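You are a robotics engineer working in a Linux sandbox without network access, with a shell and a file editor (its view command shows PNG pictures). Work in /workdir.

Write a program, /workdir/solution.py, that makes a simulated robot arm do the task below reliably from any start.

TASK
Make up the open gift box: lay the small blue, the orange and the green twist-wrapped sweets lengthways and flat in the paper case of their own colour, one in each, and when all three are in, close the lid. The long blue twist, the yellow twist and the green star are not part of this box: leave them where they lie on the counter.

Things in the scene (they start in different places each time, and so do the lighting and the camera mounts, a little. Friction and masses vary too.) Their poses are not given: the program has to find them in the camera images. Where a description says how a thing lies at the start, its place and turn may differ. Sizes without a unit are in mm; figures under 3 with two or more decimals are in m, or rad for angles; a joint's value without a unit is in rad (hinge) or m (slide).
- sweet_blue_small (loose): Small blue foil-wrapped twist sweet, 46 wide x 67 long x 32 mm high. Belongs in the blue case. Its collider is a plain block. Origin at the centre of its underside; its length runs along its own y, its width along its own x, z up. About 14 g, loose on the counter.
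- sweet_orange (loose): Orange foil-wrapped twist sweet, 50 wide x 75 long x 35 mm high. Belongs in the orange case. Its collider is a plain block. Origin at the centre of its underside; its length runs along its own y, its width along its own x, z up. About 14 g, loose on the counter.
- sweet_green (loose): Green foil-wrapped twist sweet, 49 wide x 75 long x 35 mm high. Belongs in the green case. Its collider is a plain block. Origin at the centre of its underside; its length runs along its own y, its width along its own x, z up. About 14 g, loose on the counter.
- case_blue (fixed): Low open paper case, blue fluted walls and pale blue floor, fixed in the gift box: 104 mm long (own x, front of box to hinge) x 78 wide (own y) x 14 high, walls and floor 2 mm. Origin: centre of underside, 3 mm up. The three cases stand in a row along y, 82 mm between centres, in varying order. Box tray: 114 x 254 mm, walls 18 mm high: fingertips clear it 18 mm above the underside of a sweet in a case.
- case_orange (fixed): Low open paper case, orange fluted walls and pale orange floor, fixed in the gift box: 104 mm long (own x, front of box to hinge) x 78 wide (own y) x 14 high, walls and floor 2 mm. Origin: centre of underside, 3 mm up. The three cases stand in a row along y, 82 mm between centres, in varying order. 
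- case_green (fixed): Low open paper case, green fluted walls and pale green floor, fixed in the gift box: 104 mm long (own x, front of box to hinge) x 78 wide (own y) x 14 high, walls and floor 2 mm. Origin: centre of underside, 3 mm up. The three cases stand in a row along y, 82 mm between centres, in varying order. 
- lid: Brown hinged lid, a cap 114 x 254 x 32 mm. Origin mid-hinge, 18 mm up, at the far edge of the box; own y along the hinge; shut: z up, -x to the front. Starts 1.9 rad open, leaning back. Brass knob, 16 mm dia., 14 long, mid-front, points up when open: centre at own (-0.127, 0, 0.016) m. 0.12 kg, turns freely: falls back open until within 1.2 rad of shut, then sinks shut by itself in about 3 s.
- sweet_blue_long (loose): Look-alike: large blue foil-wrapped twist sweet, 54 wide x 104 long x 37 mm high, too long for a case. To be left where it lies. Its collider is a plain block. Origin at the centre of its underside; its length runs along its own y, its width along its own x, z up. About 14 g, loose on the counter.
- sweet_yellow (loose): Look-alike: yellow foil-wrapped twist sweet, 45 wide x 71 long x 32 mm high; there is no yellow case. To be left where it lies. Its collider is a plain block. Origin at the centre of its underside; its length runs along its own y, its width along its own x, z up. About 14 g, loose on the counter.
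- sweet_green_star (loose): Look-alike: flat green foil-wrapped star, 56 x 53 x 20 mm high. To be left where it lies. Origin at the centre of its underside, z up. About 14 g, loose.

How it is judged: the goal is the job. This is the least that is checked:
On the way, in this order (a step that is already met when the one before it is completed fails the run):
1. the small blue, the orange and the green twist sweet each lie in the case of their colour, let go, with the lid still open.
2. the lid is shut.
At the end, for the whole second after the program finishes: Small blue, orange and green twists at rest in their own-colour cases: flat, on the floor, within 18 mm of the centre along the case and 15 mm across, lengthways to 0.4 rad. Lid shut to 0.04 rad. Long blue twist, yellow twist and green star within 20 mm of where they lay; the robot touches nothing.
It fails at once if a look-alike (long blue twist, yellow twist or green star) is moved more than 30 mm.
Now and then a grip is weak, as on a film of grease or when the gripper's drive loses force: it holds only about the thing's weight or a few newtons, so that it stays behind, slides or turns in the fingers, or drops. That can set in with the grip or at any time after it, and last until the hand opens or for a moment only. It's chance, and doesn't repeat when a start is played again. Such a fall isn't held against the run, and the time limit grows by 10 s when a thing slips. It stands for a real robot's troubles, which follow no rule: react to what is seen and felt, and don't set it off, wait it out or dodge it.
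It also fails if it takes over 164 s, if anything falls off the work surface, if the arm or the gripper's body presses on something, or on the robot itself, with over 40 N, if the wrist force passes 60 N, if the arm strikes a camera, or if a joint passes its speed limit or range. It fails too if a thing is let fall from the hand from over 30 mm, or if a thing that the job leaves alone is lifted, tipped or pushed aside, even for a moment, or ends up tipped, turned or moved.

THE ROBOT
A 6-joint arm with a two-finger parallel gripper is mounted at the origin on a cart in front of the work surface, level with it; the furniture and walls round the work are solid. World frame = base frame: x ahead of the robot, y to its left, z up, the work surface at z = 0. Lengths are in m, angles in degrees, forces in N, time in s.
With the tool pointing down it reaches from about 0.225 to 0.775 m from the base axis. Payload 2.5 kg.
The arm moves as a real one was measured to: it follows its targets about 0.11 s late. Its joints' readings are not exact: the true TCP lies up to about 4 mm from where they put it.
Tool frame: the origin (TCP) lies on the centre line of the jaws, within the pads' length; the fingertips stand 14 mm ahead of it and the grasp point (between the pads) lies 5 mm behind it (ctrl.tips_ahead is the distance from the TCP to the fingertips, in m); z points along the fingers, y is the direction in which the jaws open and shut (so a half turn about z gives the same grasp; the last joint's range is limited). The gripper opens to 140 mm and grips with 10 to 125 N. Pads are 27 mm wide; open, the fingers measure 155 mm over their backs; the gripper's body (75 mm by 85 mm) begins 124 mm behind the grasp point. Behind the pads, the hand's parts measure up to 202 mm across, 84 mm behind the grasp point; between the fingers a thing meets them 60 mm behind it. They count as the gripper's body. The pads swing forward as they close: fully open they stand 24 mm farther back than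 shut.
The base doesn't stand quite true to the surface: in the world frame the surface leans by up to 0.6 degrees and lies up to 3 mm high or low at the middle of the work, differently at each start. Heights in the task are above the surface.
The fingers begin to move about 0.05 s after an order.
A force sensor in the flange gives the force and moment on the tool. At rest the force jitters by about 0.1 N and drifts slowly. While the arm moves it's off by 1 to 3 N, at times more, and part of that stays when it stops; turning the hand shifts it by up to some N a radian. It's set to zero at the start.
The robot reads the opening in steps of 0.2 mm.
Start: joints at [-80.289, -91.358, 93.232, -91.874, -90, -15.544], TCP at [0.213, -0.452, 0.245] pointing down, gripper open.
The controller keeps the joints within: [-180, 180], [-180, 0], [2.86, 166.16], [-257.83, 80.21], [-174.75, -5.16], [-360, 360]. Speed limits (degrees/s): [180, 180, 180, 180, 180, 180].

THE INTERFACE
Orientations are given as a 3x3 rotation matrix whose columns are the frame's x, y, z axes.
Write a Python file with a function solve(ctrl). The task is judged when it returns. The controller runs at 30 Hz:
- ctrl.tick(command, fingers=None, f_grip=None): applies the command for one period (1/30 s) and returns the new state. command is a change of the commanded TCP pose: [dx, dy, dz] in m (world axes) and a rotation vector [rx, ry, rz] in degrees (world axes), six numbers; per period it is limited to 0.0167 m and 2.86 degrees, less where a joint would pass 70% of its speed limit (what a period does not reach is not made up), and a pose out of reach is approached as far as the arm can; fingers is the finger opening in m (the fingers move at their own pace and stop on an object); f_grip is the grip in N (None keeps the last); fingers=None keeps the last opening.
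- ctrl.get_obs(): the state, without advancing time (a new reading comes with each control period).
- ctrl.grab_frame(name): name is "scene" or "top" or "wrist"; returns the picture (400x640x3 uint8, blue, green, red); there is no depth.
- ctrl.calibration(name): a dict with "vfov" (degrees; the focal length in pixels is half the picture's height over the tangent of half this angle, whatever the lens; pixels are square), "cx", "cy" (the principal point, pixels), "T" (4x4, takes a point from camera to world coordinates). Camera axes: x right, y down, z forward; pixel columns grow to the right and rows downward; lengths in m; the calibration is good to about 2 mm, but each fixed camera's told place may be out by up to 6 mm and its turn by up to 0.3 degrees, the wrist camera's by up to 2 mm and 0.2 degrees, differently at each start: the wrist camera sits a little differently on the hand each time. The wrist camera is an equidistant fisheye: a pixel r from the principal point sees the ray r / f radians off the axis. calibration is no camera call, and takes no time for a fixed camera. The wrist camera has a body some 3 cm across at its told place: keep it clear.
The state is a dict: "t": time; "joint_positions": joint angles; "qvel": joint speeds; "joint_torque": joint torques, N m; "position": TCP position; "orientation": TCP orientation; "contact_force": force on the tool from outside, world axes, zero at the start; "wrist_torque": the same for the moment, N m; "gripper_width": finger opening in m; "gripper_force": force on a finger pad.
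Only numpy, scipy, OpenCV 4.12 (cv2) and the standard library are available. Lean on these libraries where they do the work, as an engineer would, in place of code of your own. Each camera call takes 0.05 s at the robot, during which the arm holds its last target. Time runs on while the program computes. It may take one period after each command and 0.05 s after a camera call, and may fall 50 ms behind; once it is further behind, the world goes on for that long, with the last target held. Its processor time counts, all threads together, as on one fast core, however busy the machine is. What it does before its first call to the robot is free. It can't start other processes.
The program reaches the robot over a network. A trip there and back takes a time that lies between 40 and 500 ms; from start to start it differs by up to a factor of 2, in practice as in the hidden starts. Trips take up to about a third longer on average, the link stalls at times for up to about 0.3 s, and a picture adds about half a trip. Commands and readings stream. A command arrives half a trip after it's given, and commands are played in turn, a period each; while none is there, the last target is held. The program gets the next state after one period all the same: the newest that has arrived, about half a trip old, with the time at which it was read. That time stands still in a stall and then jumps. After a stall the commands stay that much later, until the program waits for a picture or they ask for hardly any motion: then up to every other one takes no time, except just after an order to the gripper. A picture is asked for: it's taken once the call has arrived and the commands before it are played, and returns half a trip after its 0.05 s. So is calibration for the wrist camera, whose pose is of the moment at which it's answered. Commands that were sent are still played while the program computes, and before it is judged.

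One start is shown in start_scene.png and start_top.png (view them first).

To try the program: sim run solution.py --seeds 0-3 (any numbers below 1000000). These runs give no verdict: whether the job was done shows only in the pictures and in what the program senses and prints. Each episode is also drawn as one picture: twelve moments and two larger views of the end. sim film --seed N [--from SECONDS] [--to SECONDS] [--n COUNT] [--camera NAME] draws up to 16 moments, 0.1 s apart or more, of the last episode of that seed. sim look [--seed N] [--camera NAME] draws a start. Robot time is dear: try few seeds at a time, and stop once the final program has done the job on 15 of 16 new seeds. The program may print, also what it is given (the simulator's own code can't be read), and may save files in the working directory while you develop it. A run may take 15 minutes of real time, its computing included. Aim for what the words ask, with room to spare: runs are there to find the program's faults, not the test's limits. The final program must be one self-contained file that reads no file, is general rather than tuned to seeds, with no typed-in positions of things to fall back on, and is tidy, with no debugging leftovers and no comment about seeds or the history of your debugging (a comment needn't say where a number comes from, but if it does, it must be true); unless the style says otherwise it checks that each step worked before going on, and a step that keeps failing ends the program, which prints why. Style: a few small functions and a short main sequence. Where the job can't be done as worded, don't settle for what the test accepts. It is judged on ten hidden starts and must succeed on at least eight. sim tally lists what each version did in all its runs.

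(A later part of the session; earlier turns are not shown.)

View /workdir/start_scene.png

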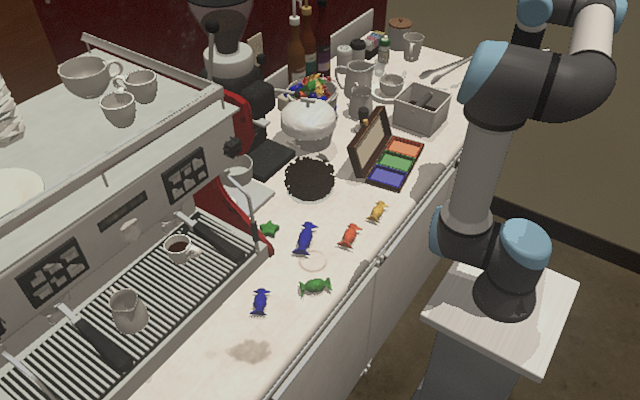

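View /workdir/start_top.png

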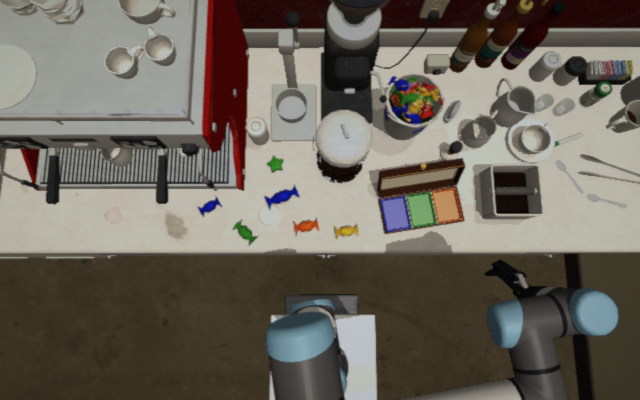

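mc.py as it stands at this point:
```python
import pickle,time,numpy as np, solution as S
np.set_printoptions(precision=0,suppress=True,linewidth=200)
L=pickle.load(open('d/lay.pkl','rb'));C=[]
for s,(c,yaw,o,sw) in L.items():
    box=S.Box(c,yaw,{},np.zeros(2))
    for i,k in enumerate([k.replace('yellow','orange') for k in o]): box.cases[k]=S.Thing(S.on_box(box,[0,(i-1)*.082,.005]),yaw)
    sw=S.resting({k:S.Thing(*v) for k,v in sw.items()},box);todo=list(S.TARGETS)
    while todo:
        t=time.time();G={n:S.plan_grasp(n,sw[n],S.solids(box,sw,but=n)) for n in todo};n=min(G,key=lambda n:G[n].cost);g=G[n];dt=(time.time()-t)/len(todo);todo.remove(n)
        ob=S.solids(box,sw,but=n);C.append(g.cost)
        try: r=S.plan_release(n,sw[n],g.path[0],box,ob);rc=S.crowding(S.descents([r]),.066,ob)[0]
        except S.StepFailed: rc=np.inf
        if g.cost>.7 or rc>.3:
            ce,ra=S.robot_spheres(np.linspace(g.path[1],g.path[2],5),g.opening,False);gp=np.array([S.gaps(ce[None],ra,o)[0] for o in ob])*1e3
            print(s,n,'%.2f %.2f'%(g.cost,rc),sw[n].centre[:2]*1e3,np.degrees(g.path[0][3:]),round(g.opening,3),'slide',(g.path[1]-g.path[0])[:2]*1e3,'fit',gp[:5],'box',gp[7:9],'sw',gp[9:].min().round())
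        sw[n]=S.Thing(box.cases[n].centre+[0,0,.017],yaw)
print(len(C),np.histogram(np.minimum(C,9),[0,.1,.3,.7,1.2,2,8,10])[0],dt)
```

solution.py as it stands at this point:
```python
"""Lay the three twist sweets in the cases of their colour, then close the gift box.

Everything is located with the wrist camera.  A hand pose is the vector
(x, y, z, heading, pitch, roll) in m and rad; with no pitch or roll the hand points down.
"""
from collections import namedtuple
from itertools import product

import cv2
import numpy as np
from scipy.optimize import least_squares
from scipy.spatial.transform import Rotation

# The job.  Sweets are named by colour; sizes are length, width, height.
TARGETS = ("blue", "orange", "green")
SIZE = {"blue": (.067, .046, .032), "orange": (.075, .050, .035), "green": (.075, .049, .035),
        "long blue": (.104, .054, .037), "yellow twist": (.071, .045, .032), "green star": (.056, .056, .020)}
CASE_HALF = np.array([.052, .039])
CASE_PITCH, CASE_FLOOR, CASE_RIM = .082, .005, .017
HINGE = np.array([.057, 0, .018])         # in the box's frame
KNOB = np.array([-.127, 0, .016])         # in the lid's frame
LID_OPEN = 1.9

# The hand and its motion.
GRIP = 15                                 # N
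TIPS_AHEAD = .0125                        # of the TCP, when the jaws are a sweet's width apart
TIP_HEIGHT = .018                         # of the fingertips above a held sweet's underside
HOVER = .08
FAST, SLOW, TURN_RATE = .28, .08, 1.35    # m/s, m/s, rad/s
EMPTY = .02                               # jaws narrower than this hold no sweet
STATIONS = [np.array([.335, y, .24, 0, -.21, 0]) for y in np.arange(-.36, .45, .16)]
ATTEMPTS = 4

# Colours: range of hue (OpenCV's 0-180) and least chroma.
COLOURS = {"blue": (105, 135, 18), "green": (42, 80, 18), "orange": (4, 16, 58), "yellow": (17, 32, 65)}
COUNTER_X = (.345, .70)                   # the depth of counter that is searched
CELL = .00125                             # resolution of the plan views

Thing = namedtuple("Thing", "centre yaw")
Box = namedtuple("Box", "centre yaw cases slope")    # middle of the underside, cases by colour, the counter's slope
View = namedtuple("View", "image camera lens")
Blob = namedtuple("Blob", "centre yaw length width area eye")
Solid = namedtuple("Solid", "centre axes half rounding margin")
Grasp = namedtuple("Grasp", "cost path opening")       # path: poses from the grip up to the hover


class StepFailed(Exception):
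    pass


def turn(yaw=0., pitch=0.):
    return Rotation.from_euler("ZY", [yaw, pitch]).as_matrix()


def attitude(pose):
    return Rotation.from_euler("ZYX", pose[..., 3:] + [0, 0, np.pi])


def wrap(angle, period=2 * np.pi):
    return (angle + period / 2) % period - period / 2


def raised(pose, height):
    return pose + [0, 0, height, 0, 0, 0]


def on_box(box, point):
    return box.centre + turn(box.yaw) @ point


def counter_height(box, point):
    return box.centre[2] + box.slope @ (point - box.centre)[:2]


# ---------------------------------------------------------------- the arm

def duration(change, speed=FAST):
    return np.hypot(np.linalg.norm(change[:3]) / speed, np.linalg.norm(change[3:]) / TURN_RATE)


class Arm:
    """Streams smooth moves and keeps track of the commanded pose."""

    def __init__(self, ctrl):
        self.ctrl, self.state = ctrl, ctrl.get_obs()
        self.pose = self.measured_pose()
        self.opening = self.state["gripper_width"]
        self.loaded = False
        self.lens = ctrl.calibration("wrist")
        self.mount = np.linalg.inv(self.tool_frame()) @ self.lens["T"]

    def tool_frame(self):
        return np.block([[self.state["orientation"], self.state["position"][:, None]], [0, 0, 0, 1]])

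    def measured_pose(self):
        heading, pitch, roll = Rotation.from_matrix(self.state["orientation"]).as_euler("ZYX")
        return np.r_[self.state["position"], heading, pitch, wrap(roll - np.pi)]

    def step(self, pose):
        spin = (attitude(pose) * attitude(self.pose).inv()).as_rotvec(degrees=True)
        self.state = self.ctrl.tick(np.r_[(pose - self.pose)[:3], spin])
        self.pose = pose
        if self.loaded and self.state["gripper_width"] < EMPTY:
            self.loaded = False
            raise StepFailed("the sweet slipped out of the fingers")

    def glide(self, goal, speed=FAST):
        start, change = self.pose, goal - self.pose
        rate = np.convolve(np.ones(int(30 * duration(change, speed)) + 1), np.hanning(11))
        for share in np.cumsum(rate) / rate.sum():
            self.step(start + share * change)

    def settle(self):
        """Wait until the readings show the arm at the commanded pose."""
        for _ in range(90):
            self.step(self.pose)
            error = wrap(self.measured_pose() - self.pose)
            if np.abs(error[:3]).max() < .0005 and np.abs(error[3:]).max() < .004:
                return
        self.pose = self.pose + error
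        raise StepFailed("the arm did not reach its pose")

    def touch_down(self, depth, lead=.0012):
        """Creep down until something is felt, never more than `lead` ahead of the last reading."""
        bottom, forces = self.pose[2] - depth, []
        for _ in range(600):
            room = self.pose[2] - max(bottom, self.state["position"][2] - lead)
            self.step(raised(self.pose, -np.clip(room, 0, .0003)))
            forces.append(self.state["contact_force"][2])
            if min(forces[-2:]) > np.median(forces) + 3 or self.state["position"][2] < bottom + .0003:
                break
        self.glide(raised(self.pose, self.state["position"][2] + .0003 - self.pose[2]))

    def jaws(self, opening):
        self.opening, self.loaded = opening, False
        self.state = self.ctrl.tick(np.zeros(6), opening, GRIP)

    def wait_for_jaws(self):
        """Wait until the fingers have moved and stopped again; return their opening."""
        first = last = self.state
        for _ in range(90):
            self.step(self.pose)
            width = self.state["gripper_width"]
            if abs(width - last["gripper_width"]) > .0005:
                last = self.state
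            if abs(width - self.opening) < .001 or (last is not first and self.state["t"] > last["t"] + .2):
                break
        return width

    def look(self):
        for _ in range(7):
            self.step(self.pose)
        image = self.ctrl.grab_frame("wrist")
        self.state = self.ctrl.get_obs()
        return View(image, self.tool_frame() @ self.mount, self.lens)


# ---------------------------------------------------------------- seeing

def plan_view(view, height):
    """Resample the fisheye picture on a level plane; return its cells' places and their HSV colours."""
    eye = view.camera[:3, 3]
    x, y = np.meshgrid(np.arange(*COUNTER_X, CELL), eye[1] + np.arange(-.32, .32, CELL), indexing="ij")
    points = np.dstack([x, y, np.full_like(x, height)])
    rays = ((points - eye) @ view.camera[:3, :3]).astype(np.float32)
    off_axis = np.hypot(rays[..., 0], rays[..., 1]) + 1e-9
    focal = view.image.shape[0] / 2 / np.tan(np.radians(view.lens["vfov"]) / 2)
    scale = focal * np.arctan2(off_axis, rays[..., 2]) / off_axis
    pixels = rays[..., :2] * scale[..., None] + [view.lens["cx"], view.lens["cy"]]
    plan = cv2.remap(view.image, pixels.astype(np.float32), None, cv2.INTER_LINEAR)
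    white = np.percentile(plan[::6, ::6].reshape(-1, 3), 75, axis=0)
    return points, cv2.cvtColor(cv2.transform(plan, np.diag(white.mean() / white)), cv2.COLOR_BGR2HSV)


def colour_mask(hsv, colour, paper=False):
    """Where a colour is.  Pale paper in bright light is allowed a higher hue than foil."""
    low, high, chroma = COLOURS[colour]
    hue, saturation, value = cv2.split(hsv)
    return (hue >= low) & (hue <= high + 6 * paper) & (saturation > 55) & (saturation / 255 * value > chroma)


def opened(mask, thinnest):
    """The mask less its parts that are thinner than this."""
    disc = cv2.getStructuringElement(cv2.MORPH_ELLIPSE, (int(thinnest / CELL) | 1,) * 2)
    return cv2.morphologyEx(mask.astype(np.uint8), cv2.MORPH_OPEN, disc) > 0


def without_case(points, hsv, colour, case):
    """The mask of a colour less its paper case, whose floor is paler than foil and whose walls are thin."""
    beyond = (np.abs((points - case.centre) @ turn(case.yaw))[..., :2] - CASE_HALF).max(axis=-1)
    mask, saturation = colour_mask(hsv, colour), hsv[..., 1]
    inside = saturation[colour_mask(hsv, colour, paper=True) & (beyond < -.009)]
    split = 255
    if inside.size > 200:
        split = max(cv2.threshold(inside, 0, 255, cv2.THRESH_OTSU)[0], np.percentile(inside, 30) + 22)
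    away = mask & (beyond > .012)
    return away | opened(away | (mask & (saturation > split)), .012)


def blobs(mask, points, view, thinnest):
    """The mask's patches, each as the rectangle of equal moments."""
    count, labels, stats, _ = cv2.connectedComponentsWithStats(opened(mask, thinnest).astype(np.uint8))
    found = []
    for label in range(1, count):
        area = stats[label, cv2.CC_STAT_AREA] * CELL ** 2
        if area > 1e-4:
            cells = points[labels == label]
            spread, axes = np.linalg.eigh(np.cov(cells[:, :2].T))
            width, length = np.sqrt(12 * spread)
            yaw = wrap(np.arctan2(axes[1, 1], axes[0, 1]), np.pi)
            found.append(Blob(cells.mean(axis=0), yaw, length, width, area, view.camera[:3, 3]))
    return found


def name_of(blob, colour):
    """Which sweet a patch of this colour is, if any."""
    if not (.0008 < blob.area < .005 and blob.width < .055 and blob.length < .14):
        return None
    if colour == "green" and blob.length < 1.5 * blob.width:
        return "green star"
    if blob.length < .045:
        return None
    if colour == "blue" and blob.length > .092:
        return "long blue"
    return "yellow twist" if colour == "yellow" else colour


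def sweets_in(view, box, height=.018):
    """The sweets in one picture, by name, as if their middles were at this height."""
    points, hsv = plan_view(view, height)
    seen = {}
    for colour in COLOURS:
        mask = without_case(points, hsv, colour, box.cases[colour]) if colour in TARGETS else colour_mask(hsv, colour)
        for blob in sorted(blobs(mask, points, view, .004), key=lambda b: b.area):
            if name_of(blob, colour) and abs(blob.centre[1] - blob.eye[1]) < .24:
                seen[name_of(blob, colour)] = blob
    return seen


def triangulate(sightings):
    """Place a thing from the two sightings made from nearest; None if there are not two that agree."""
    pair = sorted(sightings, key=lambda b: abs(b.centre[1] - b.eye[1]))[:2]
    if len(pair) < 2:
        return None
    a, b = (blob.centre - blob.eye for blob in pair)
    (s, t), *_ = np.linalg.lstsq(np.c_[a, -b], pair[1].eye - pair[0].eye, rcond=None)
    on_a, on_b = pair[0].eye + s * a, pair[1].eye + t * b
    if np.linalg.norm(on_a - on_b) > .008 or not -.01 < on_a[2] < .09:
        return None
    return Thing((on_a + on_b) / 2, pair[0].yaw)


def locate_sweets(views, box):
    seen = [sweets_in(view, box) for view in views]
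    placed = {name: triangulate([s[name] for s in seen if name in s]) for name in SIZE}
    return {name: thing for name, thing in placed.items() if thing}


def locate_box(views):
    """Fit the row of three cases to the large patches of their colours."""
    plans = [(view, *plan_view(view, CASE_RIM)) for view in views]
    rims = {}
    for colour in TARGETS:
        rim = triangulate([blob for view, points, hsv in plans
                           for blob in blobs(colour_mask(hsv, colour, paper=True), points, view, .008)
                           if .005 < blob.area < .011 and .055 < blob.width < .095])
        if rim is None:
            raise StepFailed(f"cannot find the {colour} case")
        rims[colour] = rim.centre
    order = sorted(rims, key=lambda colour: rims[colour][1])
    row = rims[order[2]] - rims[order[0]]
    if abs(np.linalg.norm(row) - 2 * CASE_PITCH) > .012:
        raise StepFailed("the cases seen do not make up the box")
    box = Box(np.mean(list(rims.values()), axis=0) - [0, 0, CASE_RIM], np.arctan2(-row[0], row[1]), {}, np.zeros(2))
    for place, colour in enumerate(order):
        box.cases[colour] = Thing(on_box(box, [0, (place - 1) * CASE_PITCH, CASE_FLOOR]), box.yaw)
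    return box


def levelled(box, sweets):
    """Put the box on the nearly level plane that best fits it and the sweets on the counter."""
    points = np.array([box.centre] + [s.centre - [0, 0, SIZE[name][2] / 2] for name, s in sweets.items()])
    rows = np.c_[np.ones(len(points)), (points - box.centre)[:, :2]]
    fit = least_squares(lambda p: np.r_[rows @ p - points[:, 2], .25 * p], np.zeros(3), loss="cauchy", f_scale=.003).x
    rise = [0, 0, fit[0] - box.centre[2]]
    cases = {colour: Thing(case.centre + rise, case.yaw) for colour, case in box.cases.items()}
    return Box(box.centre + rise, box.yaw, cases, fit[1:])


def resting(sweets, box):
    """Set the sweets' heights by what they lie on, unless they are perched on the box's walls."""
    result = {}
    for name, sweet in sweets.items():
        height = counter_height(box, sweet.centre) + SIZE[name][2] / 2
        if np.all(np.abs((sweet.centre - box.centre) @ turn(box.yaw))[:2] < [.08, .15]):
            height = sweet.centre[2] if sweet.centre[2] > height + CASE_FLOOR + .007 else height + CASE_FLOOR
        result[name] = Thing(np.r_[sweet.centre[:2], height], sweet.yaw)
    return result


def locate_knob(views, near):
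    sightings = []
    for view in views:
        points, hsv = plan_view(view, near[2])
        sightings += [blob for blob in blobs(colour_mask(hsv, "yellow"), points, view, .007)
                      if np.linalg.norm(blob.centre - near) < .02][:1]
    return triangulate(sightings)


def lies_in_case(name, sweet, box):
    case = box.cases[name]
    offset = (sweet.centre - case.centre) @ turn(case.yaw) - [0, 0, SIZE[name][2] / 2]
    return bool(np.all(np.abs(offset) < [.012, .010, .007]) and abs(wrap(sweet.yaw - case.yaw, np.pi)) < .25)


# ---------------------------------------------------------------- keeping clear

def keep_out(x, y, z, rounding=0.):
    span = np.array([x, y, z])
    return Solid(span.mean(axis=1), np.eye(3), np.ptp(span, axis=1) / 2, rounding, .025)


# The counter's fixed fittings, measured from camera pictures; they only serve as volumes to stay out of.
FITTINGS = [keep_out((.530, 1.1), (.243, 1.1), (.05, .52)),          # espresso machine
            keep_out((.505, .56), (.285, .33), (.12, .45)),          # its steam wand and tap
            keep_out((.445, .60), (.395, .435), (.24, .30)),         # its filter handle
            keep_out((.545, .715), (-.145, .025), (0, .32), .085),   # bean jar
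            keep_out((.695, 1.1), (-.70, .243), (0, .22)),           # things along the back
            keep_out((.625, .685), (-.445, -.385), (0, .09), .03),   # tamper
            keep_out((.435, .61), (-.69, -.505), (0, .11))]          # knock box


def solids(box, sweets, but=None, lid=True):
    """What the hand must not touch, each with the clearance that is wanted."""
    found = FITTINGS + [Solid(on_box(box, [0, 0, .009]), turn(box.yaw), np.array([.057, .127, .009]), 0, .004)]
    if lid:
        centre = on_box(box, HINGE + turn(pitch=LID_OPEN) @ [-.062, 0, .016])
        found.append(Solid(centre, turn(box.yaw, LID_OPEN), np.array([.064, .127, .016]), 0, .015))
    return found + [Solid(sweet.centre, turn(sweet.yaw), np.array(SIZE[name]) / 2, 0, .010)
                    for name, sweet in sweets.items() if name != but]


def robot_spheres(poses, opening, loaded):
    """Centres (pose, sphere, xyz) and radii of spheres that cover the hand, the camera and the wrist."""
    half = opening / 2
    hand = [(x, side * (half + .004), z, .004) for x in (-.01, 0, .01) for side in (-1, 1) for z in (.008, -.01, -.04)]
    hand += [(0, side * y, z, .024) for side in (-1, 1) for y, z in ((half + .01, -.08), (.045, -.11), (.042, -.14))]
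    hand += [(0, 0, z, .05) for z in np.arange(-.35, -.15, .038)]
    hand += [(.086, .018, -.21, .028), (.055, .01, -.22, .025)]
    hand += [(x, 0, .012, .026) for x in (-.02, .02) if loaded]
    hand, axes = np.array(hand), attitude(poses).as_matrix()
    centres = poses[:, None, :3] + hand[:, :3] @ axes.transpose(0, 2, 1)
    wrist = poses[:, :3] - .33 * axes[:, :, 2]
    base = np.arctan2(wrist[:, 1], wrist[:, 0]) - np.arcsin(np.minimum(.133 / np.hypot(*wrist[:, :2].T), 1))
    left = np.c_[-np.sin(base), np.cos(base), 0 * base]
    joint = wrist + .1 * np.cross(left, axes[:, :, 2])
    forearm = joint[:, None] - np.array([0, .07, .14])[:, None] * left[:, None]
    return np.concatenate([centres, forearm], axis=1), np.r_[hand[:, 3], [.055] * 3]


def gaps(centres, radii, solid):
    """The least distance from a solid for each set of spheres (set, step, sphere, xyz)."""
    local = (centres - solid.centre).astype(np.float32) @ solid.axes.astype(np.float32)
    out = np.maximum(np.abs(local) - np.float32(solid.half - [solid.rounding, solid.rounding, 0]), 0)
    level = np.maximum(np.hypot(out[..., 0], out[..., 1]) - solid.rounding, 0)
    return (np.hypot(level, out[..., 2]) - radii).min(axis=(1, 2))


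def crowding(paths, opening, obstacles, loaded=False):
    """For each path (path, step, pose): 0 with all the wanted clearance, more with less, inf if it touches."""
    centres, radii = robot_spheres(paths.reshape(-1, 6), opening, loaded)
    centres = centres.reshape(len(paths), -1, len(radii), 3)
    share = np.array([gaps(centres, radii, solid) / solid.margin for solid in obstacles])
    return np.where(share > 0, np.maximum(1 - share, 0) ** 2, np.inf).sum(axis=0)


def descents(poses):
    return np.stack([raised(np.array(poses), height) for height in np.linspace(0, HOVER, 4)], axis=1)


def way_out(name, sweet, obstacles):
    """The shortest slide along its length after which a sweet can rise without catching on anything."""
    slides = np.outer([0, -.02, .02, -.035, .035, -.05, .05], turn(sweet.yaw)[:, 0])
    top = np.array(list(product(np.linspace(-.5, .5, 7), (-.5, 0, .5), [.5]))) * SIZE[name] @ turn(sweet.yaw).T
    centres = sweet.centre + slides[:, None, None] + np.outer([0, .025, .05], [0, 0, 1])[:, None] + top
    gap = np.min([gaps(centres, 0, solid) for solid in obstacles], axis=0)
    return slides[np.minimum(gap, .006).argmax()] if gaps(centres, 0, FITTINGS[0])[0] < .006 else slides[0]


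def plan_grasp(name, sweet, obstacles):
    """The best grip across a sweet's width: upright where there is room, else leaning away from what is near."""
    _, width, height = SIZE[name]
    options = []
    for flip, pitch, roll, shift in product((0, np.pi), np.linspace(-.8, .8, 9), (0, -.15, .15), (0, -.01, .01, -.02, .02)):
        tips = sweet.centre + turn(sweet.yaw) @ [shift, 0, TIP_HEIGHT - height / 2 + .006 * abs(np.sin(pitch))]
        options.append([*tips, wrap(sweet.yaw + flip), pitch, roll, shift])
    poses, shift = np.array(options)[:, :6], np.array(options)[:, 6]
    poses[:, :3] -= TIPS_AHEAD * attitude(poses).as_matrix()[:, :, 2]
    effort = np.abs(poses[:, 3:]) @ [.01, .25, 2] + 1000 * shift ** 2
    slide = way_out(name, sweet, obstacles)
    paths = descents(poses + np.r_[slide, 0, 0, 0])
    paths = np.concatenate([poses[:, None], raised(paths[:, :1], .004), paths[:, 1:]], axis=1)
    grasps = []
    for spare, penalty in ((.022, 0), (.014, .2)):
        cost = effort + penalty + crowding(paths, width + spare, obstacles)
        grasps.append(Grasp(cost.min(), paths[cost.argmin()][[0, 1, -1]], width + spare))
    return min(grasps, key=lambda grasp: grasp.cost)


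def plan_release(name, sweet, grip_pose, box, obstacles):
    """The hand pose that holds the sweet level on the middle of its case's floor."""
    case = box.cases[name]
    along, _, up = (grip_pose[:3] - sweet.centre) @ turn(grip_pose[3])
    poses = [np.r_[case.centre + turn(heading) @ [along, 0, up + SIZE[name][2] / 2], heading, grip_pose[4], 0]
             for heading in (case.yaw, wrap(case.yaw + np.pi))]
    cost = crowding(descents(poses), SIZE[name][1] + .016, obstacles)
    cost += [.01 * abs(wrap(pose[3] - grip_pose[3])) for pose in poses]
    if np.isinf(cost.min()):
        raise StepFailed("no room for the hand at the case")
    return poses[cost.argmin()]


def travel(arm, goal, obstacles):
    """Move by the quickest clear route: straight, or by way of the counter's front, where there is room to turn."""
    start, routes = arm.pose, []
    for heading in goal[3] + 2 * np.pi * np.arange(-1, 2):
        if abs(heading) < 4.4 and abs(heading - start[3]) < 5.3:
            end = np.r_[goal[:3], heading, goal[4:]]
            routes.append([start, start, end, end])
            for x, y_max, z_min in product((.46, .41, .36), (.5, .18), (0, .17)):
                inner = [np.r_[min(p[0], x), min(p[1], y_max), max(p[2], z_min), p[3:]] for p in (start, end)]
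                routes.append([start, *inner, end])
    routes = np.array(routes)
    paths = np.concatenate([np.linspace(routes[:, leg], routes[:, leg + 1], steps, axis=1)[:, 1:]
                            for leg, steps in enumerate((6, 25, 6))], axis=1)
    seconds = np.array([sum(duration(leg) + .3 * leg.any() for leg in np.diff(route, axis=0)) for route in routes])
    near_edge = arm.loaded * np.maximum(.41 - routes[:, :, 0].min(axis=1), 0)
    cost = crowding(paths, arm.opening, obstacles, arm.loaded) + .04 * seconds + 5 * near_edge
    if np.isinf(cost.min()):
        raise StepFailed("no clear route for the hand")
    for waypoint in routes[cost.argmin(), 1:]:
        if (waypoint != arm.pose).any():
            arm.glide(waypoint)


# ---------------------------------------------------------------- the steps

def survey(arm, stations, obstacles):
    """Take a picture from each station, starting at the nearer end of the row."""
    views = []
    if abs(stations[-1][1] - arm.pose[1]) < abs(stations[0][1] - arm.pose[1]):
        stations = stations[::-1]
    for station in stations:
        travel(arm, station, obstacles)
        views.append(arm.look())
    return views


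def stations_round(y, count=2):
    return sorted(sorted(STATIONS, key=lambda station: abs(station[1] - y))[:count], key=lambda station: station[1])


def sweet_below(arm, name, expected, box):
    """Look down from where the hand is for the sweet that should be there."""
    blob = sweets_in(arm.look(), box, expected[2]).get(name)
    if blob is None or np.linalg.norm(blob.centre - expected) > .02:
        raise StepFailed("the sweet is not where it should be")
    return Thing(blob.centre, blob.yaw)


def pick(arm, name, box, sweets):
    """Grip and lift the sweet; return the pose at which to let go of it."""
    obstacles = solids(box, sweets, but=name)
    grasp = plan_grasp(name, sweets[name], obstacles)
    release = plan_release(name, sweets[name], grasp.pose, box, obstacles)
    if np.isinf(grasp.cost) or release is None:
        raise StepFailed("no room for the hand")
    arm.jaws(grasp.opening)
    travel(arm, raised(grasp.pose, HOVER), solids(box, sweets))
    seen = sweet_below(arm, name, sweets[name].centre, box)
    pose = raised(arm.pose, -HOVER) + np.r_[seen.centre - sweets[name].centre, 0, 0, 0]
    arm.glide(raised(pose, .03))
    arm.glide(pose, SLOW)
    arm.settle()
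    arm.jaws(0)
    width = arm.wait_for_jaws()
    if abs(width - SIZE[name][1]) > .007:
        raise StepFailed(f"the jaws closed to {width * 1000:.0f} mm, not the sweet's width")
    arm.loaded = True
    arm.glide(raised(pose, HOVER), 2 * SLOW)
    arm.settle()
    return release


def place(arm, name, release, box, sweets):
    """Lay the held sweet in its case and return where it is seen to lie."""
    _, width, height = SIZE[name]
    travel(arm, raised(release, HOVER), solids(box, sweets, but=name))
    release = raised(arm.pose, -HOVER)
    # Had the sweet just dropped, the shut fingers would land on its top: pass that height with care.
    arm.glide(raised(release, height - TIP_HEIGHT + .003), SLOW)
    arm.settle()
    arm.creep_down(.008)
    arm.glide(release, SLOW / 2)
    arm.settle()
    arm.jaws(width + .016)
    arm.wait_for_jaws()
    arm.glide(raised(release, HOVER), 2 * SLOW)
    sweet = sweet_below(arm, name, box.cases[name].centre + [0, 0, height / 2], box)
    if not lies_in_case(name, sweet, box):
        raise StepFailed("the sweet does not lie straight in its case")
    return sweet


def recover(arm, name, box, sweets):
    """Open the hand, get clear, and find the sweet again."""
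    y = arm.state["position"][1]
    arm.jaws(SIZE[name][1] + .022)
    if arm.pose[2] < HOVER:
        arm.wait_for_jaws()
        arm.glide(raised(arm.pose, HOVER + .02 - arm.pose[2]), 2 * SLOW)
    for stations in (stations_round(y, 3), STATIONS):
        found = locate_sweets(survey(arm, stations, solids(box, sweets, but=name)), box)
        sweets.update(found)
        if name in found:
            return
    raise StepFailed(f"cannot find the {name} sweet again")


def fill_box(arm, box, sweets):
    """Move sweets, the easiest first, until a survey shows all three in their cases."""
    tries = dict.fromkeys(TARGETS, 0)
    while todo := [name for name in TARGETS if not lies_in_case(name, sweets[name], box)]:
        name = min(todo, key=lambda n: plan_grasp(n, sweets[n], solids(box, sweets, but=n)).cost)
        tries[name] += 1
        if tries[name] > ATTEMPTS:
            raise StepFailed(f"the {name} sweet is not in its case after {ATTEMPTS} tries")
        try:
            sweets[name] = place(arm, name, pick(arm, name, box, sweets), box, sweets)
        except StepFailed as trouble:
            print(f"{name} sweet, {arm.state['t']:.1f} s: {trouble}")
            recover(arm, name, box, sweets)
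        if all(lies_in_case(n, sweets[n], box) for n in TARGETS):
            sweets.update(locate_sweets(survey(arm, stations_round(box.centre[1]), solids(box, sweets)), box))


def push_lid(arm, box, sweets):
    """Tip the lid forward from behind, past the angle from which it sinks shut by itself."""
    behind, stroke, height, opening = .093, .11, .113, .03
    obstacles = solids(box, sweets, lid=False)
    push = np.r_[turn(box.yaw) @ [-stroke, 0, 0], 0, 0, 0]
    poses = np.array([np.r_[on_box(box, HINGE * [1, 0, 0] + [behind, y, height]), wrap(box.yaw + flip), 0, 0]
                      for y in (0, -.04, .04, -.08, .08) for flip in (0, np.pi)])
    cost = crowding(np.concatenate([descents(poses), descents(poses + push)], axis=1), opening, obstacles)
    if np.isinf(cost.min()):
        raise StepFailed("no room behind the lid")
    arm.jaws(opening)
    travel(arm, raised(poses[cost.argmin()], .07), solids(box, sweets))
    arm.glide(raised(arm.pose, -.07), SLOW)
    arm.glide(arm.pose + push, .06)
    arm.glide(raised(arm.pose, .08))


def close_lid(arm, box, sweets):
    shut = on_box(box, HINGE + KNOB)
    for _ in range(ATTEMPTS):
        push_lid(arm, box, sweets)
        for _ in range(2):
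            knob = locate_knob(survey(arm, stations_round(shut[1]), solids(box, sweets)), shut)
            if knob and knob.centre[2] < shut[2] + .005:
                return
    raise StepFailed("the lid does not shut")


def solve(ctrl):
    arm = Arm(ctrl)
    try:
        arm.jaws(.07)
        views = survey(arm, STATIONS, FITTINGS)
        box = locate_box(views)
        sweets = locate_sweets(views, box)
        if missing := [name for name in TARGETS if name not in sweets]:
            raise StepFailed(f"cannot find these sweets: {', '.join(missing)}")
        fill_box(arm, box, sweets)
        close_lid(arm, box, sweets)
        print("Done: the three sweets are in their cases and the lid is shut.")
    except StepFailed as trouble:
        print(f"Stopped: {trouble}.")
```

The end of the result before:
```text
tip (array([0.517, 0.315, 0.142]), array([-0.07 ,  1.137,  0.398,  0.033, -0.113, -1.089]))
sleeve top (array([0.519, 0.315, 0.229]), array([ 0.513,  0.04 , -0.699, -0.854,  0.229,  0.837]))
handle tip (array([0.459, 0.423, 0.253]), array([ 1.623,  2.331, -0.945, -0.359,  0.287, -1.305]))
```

```bash
cd /workdir; python3 - <<'E'
s=open('solution.py').read()
def rep(a,b):
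    global s
    assert s.count(a)==1,(a,s.count(a)); s=s.replace(a,b)
def between(a,b,new):
    global s
    i=s.index(a);j=s.index(b,i);s=s[:i]+new+s[j:]
rep("keep_out((.505, .56), (.285, .33), (.12, .45)),          # its steam wand and tap","keep_out((.509, .56), (.303, .325), (.135, .35)),        # its steam wand")
rep("keep_out((.445, .60), (.395, .435), (.24, .30)),         #","keep_out((.452, .60), (.403, .44), (.235, .30)),         #")
rep('''"cost path opening")       # path: poses from the grip up to the hover''','''"cost path span opening")  # path: the poses of gripping, drawing out and hovering''')
rep('''TIPS_AHEAD = .0125                        # of the TCP, when the jaws are a sweet's width apart
''','')
between("def robot_spheres","    hand += [(0, side","""def tips_ahead(opening):
    \"\"\"From the TCP to the fingertips, which swing back as the jaws open.\"\"\"
    return np.interp(opening, [0, .05, .075, .14], [.014, .0124, .0092, -.01])


def robot_spheres(poses, opening, loaded):
    \"\"\"Centres (pose, sphere, xyz) and radii of spheres that cover the hand, the camera and the wrist.\"\"\"
    half, tips = opening / 2, tips_ahead(opening - .01)
    hand = [(x, side * (half + .004), tips - z, .004) for x in (-.01, 0, .01) for side in (-1, 1) for z in (.004, .02, .05)]
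""")
between("def way_out","def travel",'''def grasp_options(name, sweet, by_ends):
    """Ways to grip a sweet and draw it out, as paths of three poses, each with how awkward it is."""
    length, width, height = SIZE[name]
    span, reach = (length, .01) if by_ends else (width, .02)
    flip, pitch, roll, shift, way = np.array(list(product(
        (0, np.pi), np.linspace(-.8, .8, 9), (0, -.15, .15), np.arange(-reach, reach + .001, .01), range(3)))).T
    heading = wrap(sweet.yaw + flip + by_ends * np.pi / 2)
    ahead = np.c_[np.cos(heading), np.sin(heading), np.zeros((len(way), 4))]
    grip = np.c_[np.tile(sweet.centre, (len(way), 1)), heading, pitch, roll] + shift[:, None] * ahead
    grip[:, 2] += TIP_HEIGHT - height / 2 + .006 * np.abs(np.sin(pitch))
    grip[:, :3] -= tips_ahead(span) * attitude(grip).as_matrix()[:, :, 2]
    slide, slant = np.sign(pitch) * .04 * (way == 2), np.tan(pitch) * .06 * (way == 1)
    paths = np.stack([grip, raised(grip + slide[:, None] * ahead, .005),
                      raised(grip + (slide + slant)[:, None] * ahead, HOVER)], axis=1)
    return paths, span, np.abs(grip[:, 3:]) @ [.01, .3, 2] + 1000 * shift ** 2 + .04 * way + .3 * by_ends


def snagging(name, sweet, paths, obstacles):
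    """For each path, a penalty for how near the held sweet comes to other things on its way up."""
    outline = np.array(list(product(np.linspace(-.5, .5, 5), (-.5, 0, .5), (-.5, .5)))) * SIZE[name]
    moves = (paths - paths[:, :1])[:, 2:, None, :3]
    centres = sweet.centre + outline @ turn(sweet.yaw).T + moves
    return sum(np.maximum(1 - gaps(centres, 0, solid) / .008, 0) ** 2 * 2 for solid in obstacles)


def plan_grasp(name, sweet, obstacles):
    """The best grip: upright and across the width where there is room, else leaning or by the ends."""
    best = Grasp(np.inf, None, None, None)
    for by_ends, (spare, penalty) in product((False, True), ((.022, 0), (.014, .25))):
        paths, span, effort = grasp_options(name, sweet, by_ends)
        for batch in np.array_split(np.argsort(effort), 12):
            if effort[batch[0]] + penalty >= best.cost:
                break
            steps = np.concatenate([paths[batch, :1], np.linspace(paths[batch, 1], paths[batch, 2], 6, axis=1)], axis=1)
            cost = effort[batch] + penalty + crowding(steps, span + spare, obstacles)
            cost += snagging(name, sweet, steps, obstacles)
            if cost.min() < best.cost:
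                best = Grasp(cost.min(), paths[batch[cost.argmin()]], span, span + spare)
    return best


def plan_release(name, sweet, grasp, box, obstacles):
    """The hand pose that holds the sweet level on its case's floor, in the middle or a little off the lid."""
    case, grip = box.cases[name], grasp.path[0]
    ahead, _, up = (grip[:3] - sweet.centre) @ turn(grip[3])
    quarter = np.pi / 2 * round((grip[3] - sweet.yaw) / (np.pi / 2))
    poses, effort = [], []
    for flip, forward in product((0, np.pi), (0, .004)):
        heading = wrap(case.yaw + quarter + flip)
        middle = case.centre + turn(case.yaw) @ [-forward, 0, SIZE[name][2] / 2]
        poses.append(np.r_[middle + turn(heading) @ [ahead, 0, up], heading, grip[4], 0])
        effort.append(.01 * abs(wrap(heading - grip[3])) + 10 * forward)
    cost = effort + crowding(descents(poses), grasp.span + RELEASE_SPARE, obstacles)
    if np.isinf(cost.min()):
        raise StepFailed("no room for the hand at the case")
    return poses[cost.argmin()]


''')
rep("HOVER = .08\n","HOVER = .08\nRELEASE_SPARE = .012                      # how much the jaws open to let go\n")
between("def pick","def fill_box",'''def choose_grasp(name, box, sweets):
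    return plan_grasp(name, sweets[name], solids(box, sweets, but=name))


def pick(arm, name, box, sweets):
    """Grip and lift the sweet; return the pose at which to let go of it."""
    grasp = choose_grasp(name, box, sweets)
    if np.isinf(grasp.cost):
        raise StepFailed("no room for the hand")
    release = plan_release(name, sweets[name], grasp, box, solids(box, sweets, but=name))
    arm.jaws(grasp.opening)
    travel(arm, grasp.path[2], solids(box, sweets))
    seen = sweet_below(arm, name, sweets[name].centre, box)
    grip, drawn, hover = grasp.path + (arm.pose - grasp.path[2]) + np.r_[seen.centre - sweets[name].centre, 0, 0, 0]
    arm.glide(hover)
    arm.glide(drawn, SLOW)
    arm.glide(grip, SLOW)
    arm.settle()
    arm.jaws(0)
    width = arm.wait_for_jaws()
    if abs(width - grasp.span) > .007:
        raise StepFailed(f"the jaws closed to {width * 1000:.0f} mm, not {grasp.span * 1000:.0f} mm")
    arm.opening, arm.loaded = width, True
    arm.glide(drawn, SLOW)
    arm.glide(hover, 2 * SLOW)
    arm.settle()
    return release


def place(arm, name, release, box, sweets):
    """Lay the held sweet in its case and return where it is seen to lie."""
    height = SIZE[name][2]
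    travel(arm, raised(release, HOVER), solids(box, sweets, but=name))
    hover = arm.pose
    # Were the sweet to drop now, the shut fingers would land on its top: creep from above that height.
    above = height - TIP_HEIGHT + .004
    arm.glide(raised(hover, above - HOVER), SLOW)
    arm.settle()
    arm.touch_down(above + .005)
    arm.jaws(arm.state["gripper_width"] + RELEASE_SPARE)
    arm.wait_for_jaws()
    arm.glide(hover, 2 * SLOW)
    arm.jaws(arm.opening + .02)
    sweet = sweet_below(arm, name, box.cases[name].centre + [0, 0, height / 2], box)
    if not lies_in_case(name, sweet, box):
        raise StepFailed("the sweet does not lie straight in its case")
    return sweet


def recover(arm, name, box, sweets):
    """Let go, get clear, and find the sweet again."""
    y = arm.state["position"][1]
    if arm.state["gripper_width"] > EMPTY:
        arm.jaws(arm.state["gripper_width"] + RELEASE_SPARE)
        arm.wait_for_jaws()
    if arm.pose[2] < HOVER:
        arm.glide(raised(arm.pose, HOVER + .02 - arm.pose[2]), 2 * SLOW)
    for stations in (stations_round(y, 3), STATIONS):
        found = resting(locate_sweets(survey(arm, stations, solids(box, sweets, but=name)), box), box)
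        sweets.update(found)
        if name in found:
            return
    raise StepFailed(f"cannot find the {name} sweet again")


''')
rep("key=lambda n: plan_grasp(n, sweets[n], solids(box, sweets, but=n)).cost","key=lambda n: choose_grasp(n, box, sweets).cost")
rep("            sweets.update(locate_sweets(survey(arm, stations_round(box.centre[1]), solids(box, sweets)), box))","            views = survey(arm, stations_round(box.centre[1]), solids(box, sweets))\n            sweets.update(resting(locate_sweets(views, box), box))")
rep("        fill_box(arm, box, sweets)\n","        box = levelled(box, sweets)\n        sweets = resting(sweets, box)\n        fill_box(arm, box, sweets)\n")
open('solution.py','w').write(s)
E
cat > mc.py <<'E'
import pickle,time,sys,numpy as np, solution as S
np.set_printoptions(precision=0,suppress=True,linewidth=200)
L=pickle.load(open('d/lay.pkl','rb'));C=[];T=[];ends=0
class A:
    loaded=False;opening=.07
    def glide(s,p,v=S.FAST): s.t+=S.duration(p-s.pose,v)+.3;s.pose=p
    def jaws(s,w): s.opening=w
cr=S.crowding;last=[0]
def crow(*a,**k):
    c=cr(*a,**k);last[0]=c.min();return c
S.crowding=crow
for s,(c,yaw,o,sw) in L.items():
    if s in(16,106,56): continue
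    box=S.Box(c,yaw,{},np.zeros(2));arm=A();arm.pose=S.STATIONS[-1];arm.t=0
    for i,k in enumerate([k.replace('yellow','orange') for k in o]): box.cases[k]=S.Thing(S.on_box(box,[0,(i-1)*.082,.005]),yaw)
    sw=S.resting({k:S.Thing(*v) for k,v in sw.items()},box);todo=list(S.TARGETS);t0=time.time()
    try:
      while todo:
        G={n:S.choose_grasp(n,box,sw) for n in todo};n=min(G,key=lambda n:G[n].cost);g=G[n];todo.remove(n)
        ob=S.solids(box,sw,but=n);C.append(g.cost)
        if np.isinf(g.cost): raise S.StepFailed('grasp %s %s'%(n,sw[n]))
        ends+=g.span>.06
        r=S.plan_release(n,sw[n],g,box,ob);rc=last[0]
        arm.opening=g.opening;S.travel(arm,g.path[2],S.solids(box,sw));c1=last[0];arm.loaded=True;arm.opening=g.span;S.travel(arm,S.raised(r,S.HOVER),ob);c2=last[0];arm.loaded=False
        if g.cost>.7 or rc>.5 or max(c1,c2)>.5:
            ce,ra=S.robot_spheres(np.r_[g.path[:1],np.linspace(g.path[1],g.path[2],5)],g.opening,False);gp=np.array([S.gaps(ce[None],ra,o)[0] for o in ob])*1e3
            print(s,n,'%.2f rel %.2f trav %.2f %.2f'%(g.cost,rc,c1,c2),sw[n].centre[:2]*1e3,np.degrees(g.path[0][3:]),round(g.opening,3),'out',(g.path[1]-g.path[0])[:2]*1e3,(g.path[2]-g.path[0])[:2]*1e3,'fit',gp[:5],'sw',gp[9:].min().round())
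        sw[n]=S.Thing(box.cases[n].centre+[0,0,.017],yaw)
      S.travel(arm,S.STATIONS[1],S.solids(box,sw));S.push_lid(arm,box,sw);p=arm.pose;S.travel(arm,S.STATIONS[1],S.solids(box,sw))
    except S.StepFailed as e: print(s,'FAILED',e)
    T.append((time.time()-t0,arm.t))
print(len(C),ends,np.histogram(np.minimum(C,9),[0,.1,.3,.7,1.2,2,8,10])[0],np.mean(T,0)*10,np.max(T,0)*10)
E
OMP_NUM_THREADS=1 python3 mc.py
```

```text
13 orange 0.38 rel 0.53 trav 0.09 0.00 [466. 257.] [-61. -46.   0.] 0.072 out [0. 0.] [-30.  54.] fit [ 26.  31.  18. 266. 191.] sw 110.0
24 blue 0.33 rel 0.58 trav 0.00 0.00 [476. 264.] [-54. -46.   0.] 0.068 out [0. 0.] [-36.  50.] fit [ 20.  35.  25. 261. 186.] sw 40.0
26 blue 0.28 rel 0.58 trav 0.00 0.00 [501. 234.] [ 16. -46.   0.] 0.068 out [0. 0.] [-59. -17.] fit [ 34.  80. 170. 186. 176.] sw 26.0
34 blue 0.89 rel 0.63 trav 0.00 0.00 [515. 242.] [ 46. -46.   0.] 0.089 out [0. 0.] [-43. -44.] fit [ 31.  86. 199. 129. 139.] sw 23.0
43 orange 1.74 rel 0.28 trav 0.00 0.00 [494. 233.] [-26. -34.  -9.] 0.089 out [-36.  17.] [-36.  17.] fit [ 14.  25.  49. 205. 170.] sw 4.0
46 green 0.86 rel 0.54 trav 0.00 0.00 [590. 195.] [ 39. -46.   0.] 0.097 out [-31. -25.] [-31. -25.] fit [ 16.  96. 221.  56.  74.] sw 16.0
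48 green 0.25 rel 0.55 trav 0.00 0.00 [475. 375.] [-31. -46.   0.] 0.071 out [0. 0.] [0. 0.] fit [ 28.  54.  34. 346. 252.] sw 20.0
49 green 0.54 rel 0.55 trav 0.00 0.00 [483. 443.] [ -2. -46.   0.] 0.097 out [0. 0.] [0. 0.] fit [ 39.  69.  38. 355. 254.] sw 213.0
51 orange 0.29 rel 0.53 trav 0.00 0.00 [453. 268.] [-61. -46.   0.] 0.072 out [0. 0.] [-30.  54.] fit [ 39.  45.  29. 283. 206.] sw 89.0
58 orange 0.45 rel 0.07 trav 0.00 0.68 [472. 320.] [-179.   23.    0.] 0.097 out [0. 0.] [0. 0.] fit [ 47.  47.  29. 236. 213.] sw 16.0
81 green 0.53 rel 0.07 trav 0.00 0.87 [526. 233.] [-146.   23.    0.] 0.097 out [-33. -23.] [-33. -23.] fit [ 25.  45. 149. 133. 130.] sw 19.0
89 green 0.34 rel 0.55 trav 0.00 0.00 [454. 375.] [-56. -46.   0.] 0.071 out [0. 0.] [0. 0.] fit [ 37.  71.  18. 371. 252.] sw 138.0
91 green 0.29 rel 0.55 trav 0.00 0.00 [463. 251.] [-58. -46.   0.] 0.071 out [0. 0.] [-33.  52.] fit [ 30.  36.  27. 261. 195.] sw 32.0
93 orange 0.39 rel 0.00 trav 0.00 0.51 [614. 193.] [-104.   11.    9.] 0.072 out [0. 0.] [0. 0.] fit [ 26.  88. 186.  47.  31.] sw 41.0
95 blue 0.76 rel 0.20 trav 0.00 0.00 [545. 206.] [ 29. -34.   0.] 0.089 out [-35. -19.] [-35. -19.] fit [ 17.  74. 183. 111. 128.] sw 13.0
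98 FAILED no clear route for the hand
102 orange 1.75 rel 0.28 trav 0.23 0.00 [623. 211.] [ 70. -34.  -9.] 0.097 out [0. 0.] [-14. -39.] fit [ 20. 103. 218.  13.  24.] sw 37.0
107 green 0.54 rel 0.54 trav 0.00 0.00 [482. 440.] [-20. -46.   0.] 0.097 out [0. 0.] [0. 0.] fit [ 25.  78.  42. 391. 270.] sw 264.0
118 orange 0.89 rel 0.54 trav 0.00 0.00 [596. 207.] [ 53. -46.   0.] 0.097 out [-24. -32.] [-24. -32.] fit [ 15. 102. 233.  40.  58.] sw 10.0
338 31 [233  60  39   4   2   0   0] [  5. 246.] [ 27. 311.]
```

```bash
cd /workdir; python3 - <<'E'
s=open('solution.py').read()
def rep(a,b):
    global s
    assert s.count(a)==1,(a,s.count(a)); s=s.replace(a,b)
rep(".006 * np.abs(np.sin(pitch))",".01 * np.abs(np.sin(pitch))")
rep("(0, .11))]          # knock box","(0, .11)),          # knock box\n            keep_out((-.11, .11), (-.11, .11), (0, .35), .11)]       # the robot's own shoulder")
rep("    joint = wrist + .1 * np.cross(left, axes[:, :, 2])\n","    inward = np.cross(left, axes[:, :, 2])\n    joint = wrist + .1 * inward / np.linalg.norm(inward, axis=1, keepdims=True)\n")
rep('''            for x, y_max, z_min in product((.46, .41, .36), (.5, .18), (0, .17)):
                inner = [np.r_[min(p[0], x), min(p[1], y_max), max(p[2], z_min), p[3:]] for p in (start, end)]
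''','''            for x, y, z, lean in product((.46, .41, .36), (.5, .18), (0, .17), (0, 1)):
                inner = [np.r_[min(p[0], x), min(p[1], y), max(p[2], z), p[3], lean * p[4:]] for p in (start, end)]
''')
rep('''    start, routes = arm.pose, []
''','''    start, routes = arm.pose, []
''')
rep("[.01, .3, 2]","[.01, .4, 2]")
open('solution.py','w').write(s)
E
OMP_NUM_THREADS=1 python3 mc.py
cat > mkdev.sh <<'E'
cat solution.py > dev.py; cat >> dev.py <<'F'

# ---- recording wrapper
import pickle,glob
np.set_printoptions(precision=1,suppress=True,linewidth=200)
REC=dict(views=[],log=[]);_solve=solve;_look=Arm.look;_step=Arm.step;_td=Arm.touch_down
def look(s):
    v=_look(s);REC['views'].append((s.state['t'],tuple(v)));return v
def step(s,p):
    try:_step(s,p)
    finally:REC['log'].append(np.r_[s.state['t'],s.state['position'],s.state['gripper_width'],s.state['gripper_force'],s.state['contact_force'],p])
def td(s,d):
    z=s.pose[2];t=s.state['t'];n=len(REC['log']);_td(s,d);f=np.array(REC['log'][n:])[:,8]
    print('  touch at %+.1f mm from plan, peak %.1f N, %.1f s'%((s.pose[2]-(z-d+.005))*1e3,f.max()-f[0],s.state['t']-t))
Arm.look=look;Arm.step=step;Arm.touch_down=td
_lv=levelled;_sb=sweet_below;_pk=pick;_lk=locate_knob;_ls=locate_sweets
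def levelled(b,s):
    r=_lv(b,s);REC['box']=(r.centre,r.yaw,{k:tuple(v) for k,v in r.cases.items()},r.slope);print('box',b.centre*1e3,'->',round(r.centre[2]*1e3,1),'slope',r.slope*1e3,'yaw',round(np.degrees(b.yaw)));return r
def locate_sweets(v,b):
    r=_ls(v,b);print('seen',{k:(t.centre*1e3-[0,0,SIZE[k][2]*500]).round().astype(int).tolist()+[round(np.degrees(t.yaw))] for k,t in r.items()});return r
def sweet_below(a,n,e,b):
    r=_sb(a,n,e,b);print('  %.1f below'%a.state['t'],n,(r.centre-e)[:2]*1e3,round(np.degrees(r.yaw)));return r
def pick(a,n,b,s):
    g=choose_grasp(n,b,s);print('%.1f pick'%a.state['t'],n,round(g.cost,2),g.path is not None and np.degrees(g.path[0][3:]),g.opening);r=_pk(a,n,b,s);print('  width',round(a.state['gripper_width']*1e3,1));return r
def locate_knob(v,n):
    r=_lk(v,n);print('knob',r and (r.centre-n)*1e3);return r
def solve(c):
    try:_solve(c)
    finally:
        n='d/r%d.pkl'%len(glob.glob('d/r*.pkl'));pickle.dump(REC,open(n,'wb'));print(n)
F
E
sh mkdev.sh; sim run dev.py --seeds 0
```

```text
seed 0: ran (81.95 s, 0.7 s of it while the program computed)
  peaks (forces smoothed over 0.04 s; joint_speed as a share of its limit): {'wrist_N': 11.85, 'joint_speed': 0.45}
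  printed:
    seen {'blue': [418, 300, 2, -21], 'orange': [425, -109, 3, -54], 'green': [521, 89, 4, 74], 'long blue': [462, 399, 8, 75], 'yellow twist': [419, 184, 7, -71], 'green star': [654, 123, 0, 11]}
    box [ 508.6 -308.7   -2.5] -> -0.9 slope [-8.2 10.6] yaw -17
    8.9 pick orange 0.01 [-54.5   0.    0. ] 0.07200000000000001
      12.7 below orange [-2.6  2.1] -53
      width 49.3
      touch at -4.4 mm from plan, peak 1.2 N, 6.8 s
      28.7 below orange [ 0.1 -0.9] -17
    28.7 pick green 0.01 [73.9  0.   0. ] 0.07100000000000001
      32.9 below green [ 1.5 -0.9] 75
      width 48.3
      touch at +2.9 mm from plan, peak 11.6 N, 4.8 s
      48.3 below green [ 4.7 -0.5] -15
    48.3 pick blue 0.03 [158.6   0.    0. ] 0.068
      52.1 below blue [0.3 2.1] -20
      width 45.3
      touch at +3.9 mm from plan, peak 12.7 N, 3.9 s
      66.3 below blue [2.7 1. ] -17
    seen {'blue': [511, -310, 5, -17], 'orange': [491, -390, 7, -17], 'green': [536, -233, 7, -14]}
    knob [ 2.  -0.7  0.5]
    Done: the three sweets are in their cases and the lid is shut.
    d/r0.pkl
seed 0 drawn, picture: /workdir/pics/film_9_0.png
1 run
Traceback (most recent call last):
  File "/workdir/mc.py", line 24, in <module>
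    arm.opening=g.opening;S.travel(arm,g.path[2],S.solids(box,sw));c1=last[0];arm.loaded=True;arm.opening=g.span;S.travel(arm,S.raised(r,S.HOVER),ob);c2=last[0];arm.loaded=False
                                                                                                                 ~~~~~~~~^^^^^^^^^^^^^^^^^^^^^^^^^^^^
  File "/workdir/solution.py", line 457, in travel
    paths = np.concatenate([np.linspace(routes[:, leg], routes[:, leg + 1], steps, axis=1)[:, 1:]
                                        ~~~~~~^^^^^^^^
IndexError: too many indices for array: array is 1-dimensional, but 2 were indexed
```

View /workdir/pics/film_9_0.png

```bash
cd /workdir; cat > vr.py <<'E'
import pickle,sys,cv2,numpy as np, solution as S
def load(k):
    R=pickle.load(open(f'd/r{k}.pkl','rb'));b=R['box'];return R,S.Box(b[0],b[1],{k:S.Thing(*v) for k,v in b[2].items()},b[3])
def tile(v,box,r=100):
    P,hsv=S.plan_view(v,box.centre[2]+.022);im=cv2.cvtColor(hsv,cv2.COLOR_HSV2BGR)
    for c in S.TARGETS:
        m=S.opened(S.without_case(P,hsv,c,box.cases[c]),.004).astype(np.uint8)
        cv2.drawContours(im,cv2.findContours(m,cv2.RETR_LIST,cv2.CHAIN_APPROX_NONE)[0],-1,(255,255,0),1)
    i=(box.centre[0]-P[0,0,0])/S.CELL;j=(box.centre[1]-P[0,0,1])/S.CELL
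    return cv2.resize(cv2.getRectSubPix(im,(240,150),(j,i))[::-1,::-1],None,fx=2,fy=2)
if __name__=='__main__':
    rows=[]
    for k in sys.argv[1:]:
        R,box=load(k);T=[tile(S.View(*v),box) for t,v in R['views'][6:] if abs(v[1][1,3]-box.centre[1])<.2 and v[1][2,3]<.42 or 0]+[tile(S.View(*R['views'][i][1]),box) for i in(-3,)]
        rows.append(np.hstack((T[:3]+T[-1:]+[T[0]*0]*4)[:4]))
    cv2.imwrite('m.png',np.vstack(rows))
E
python3 vr.py 0
```

View /workdir/m.png

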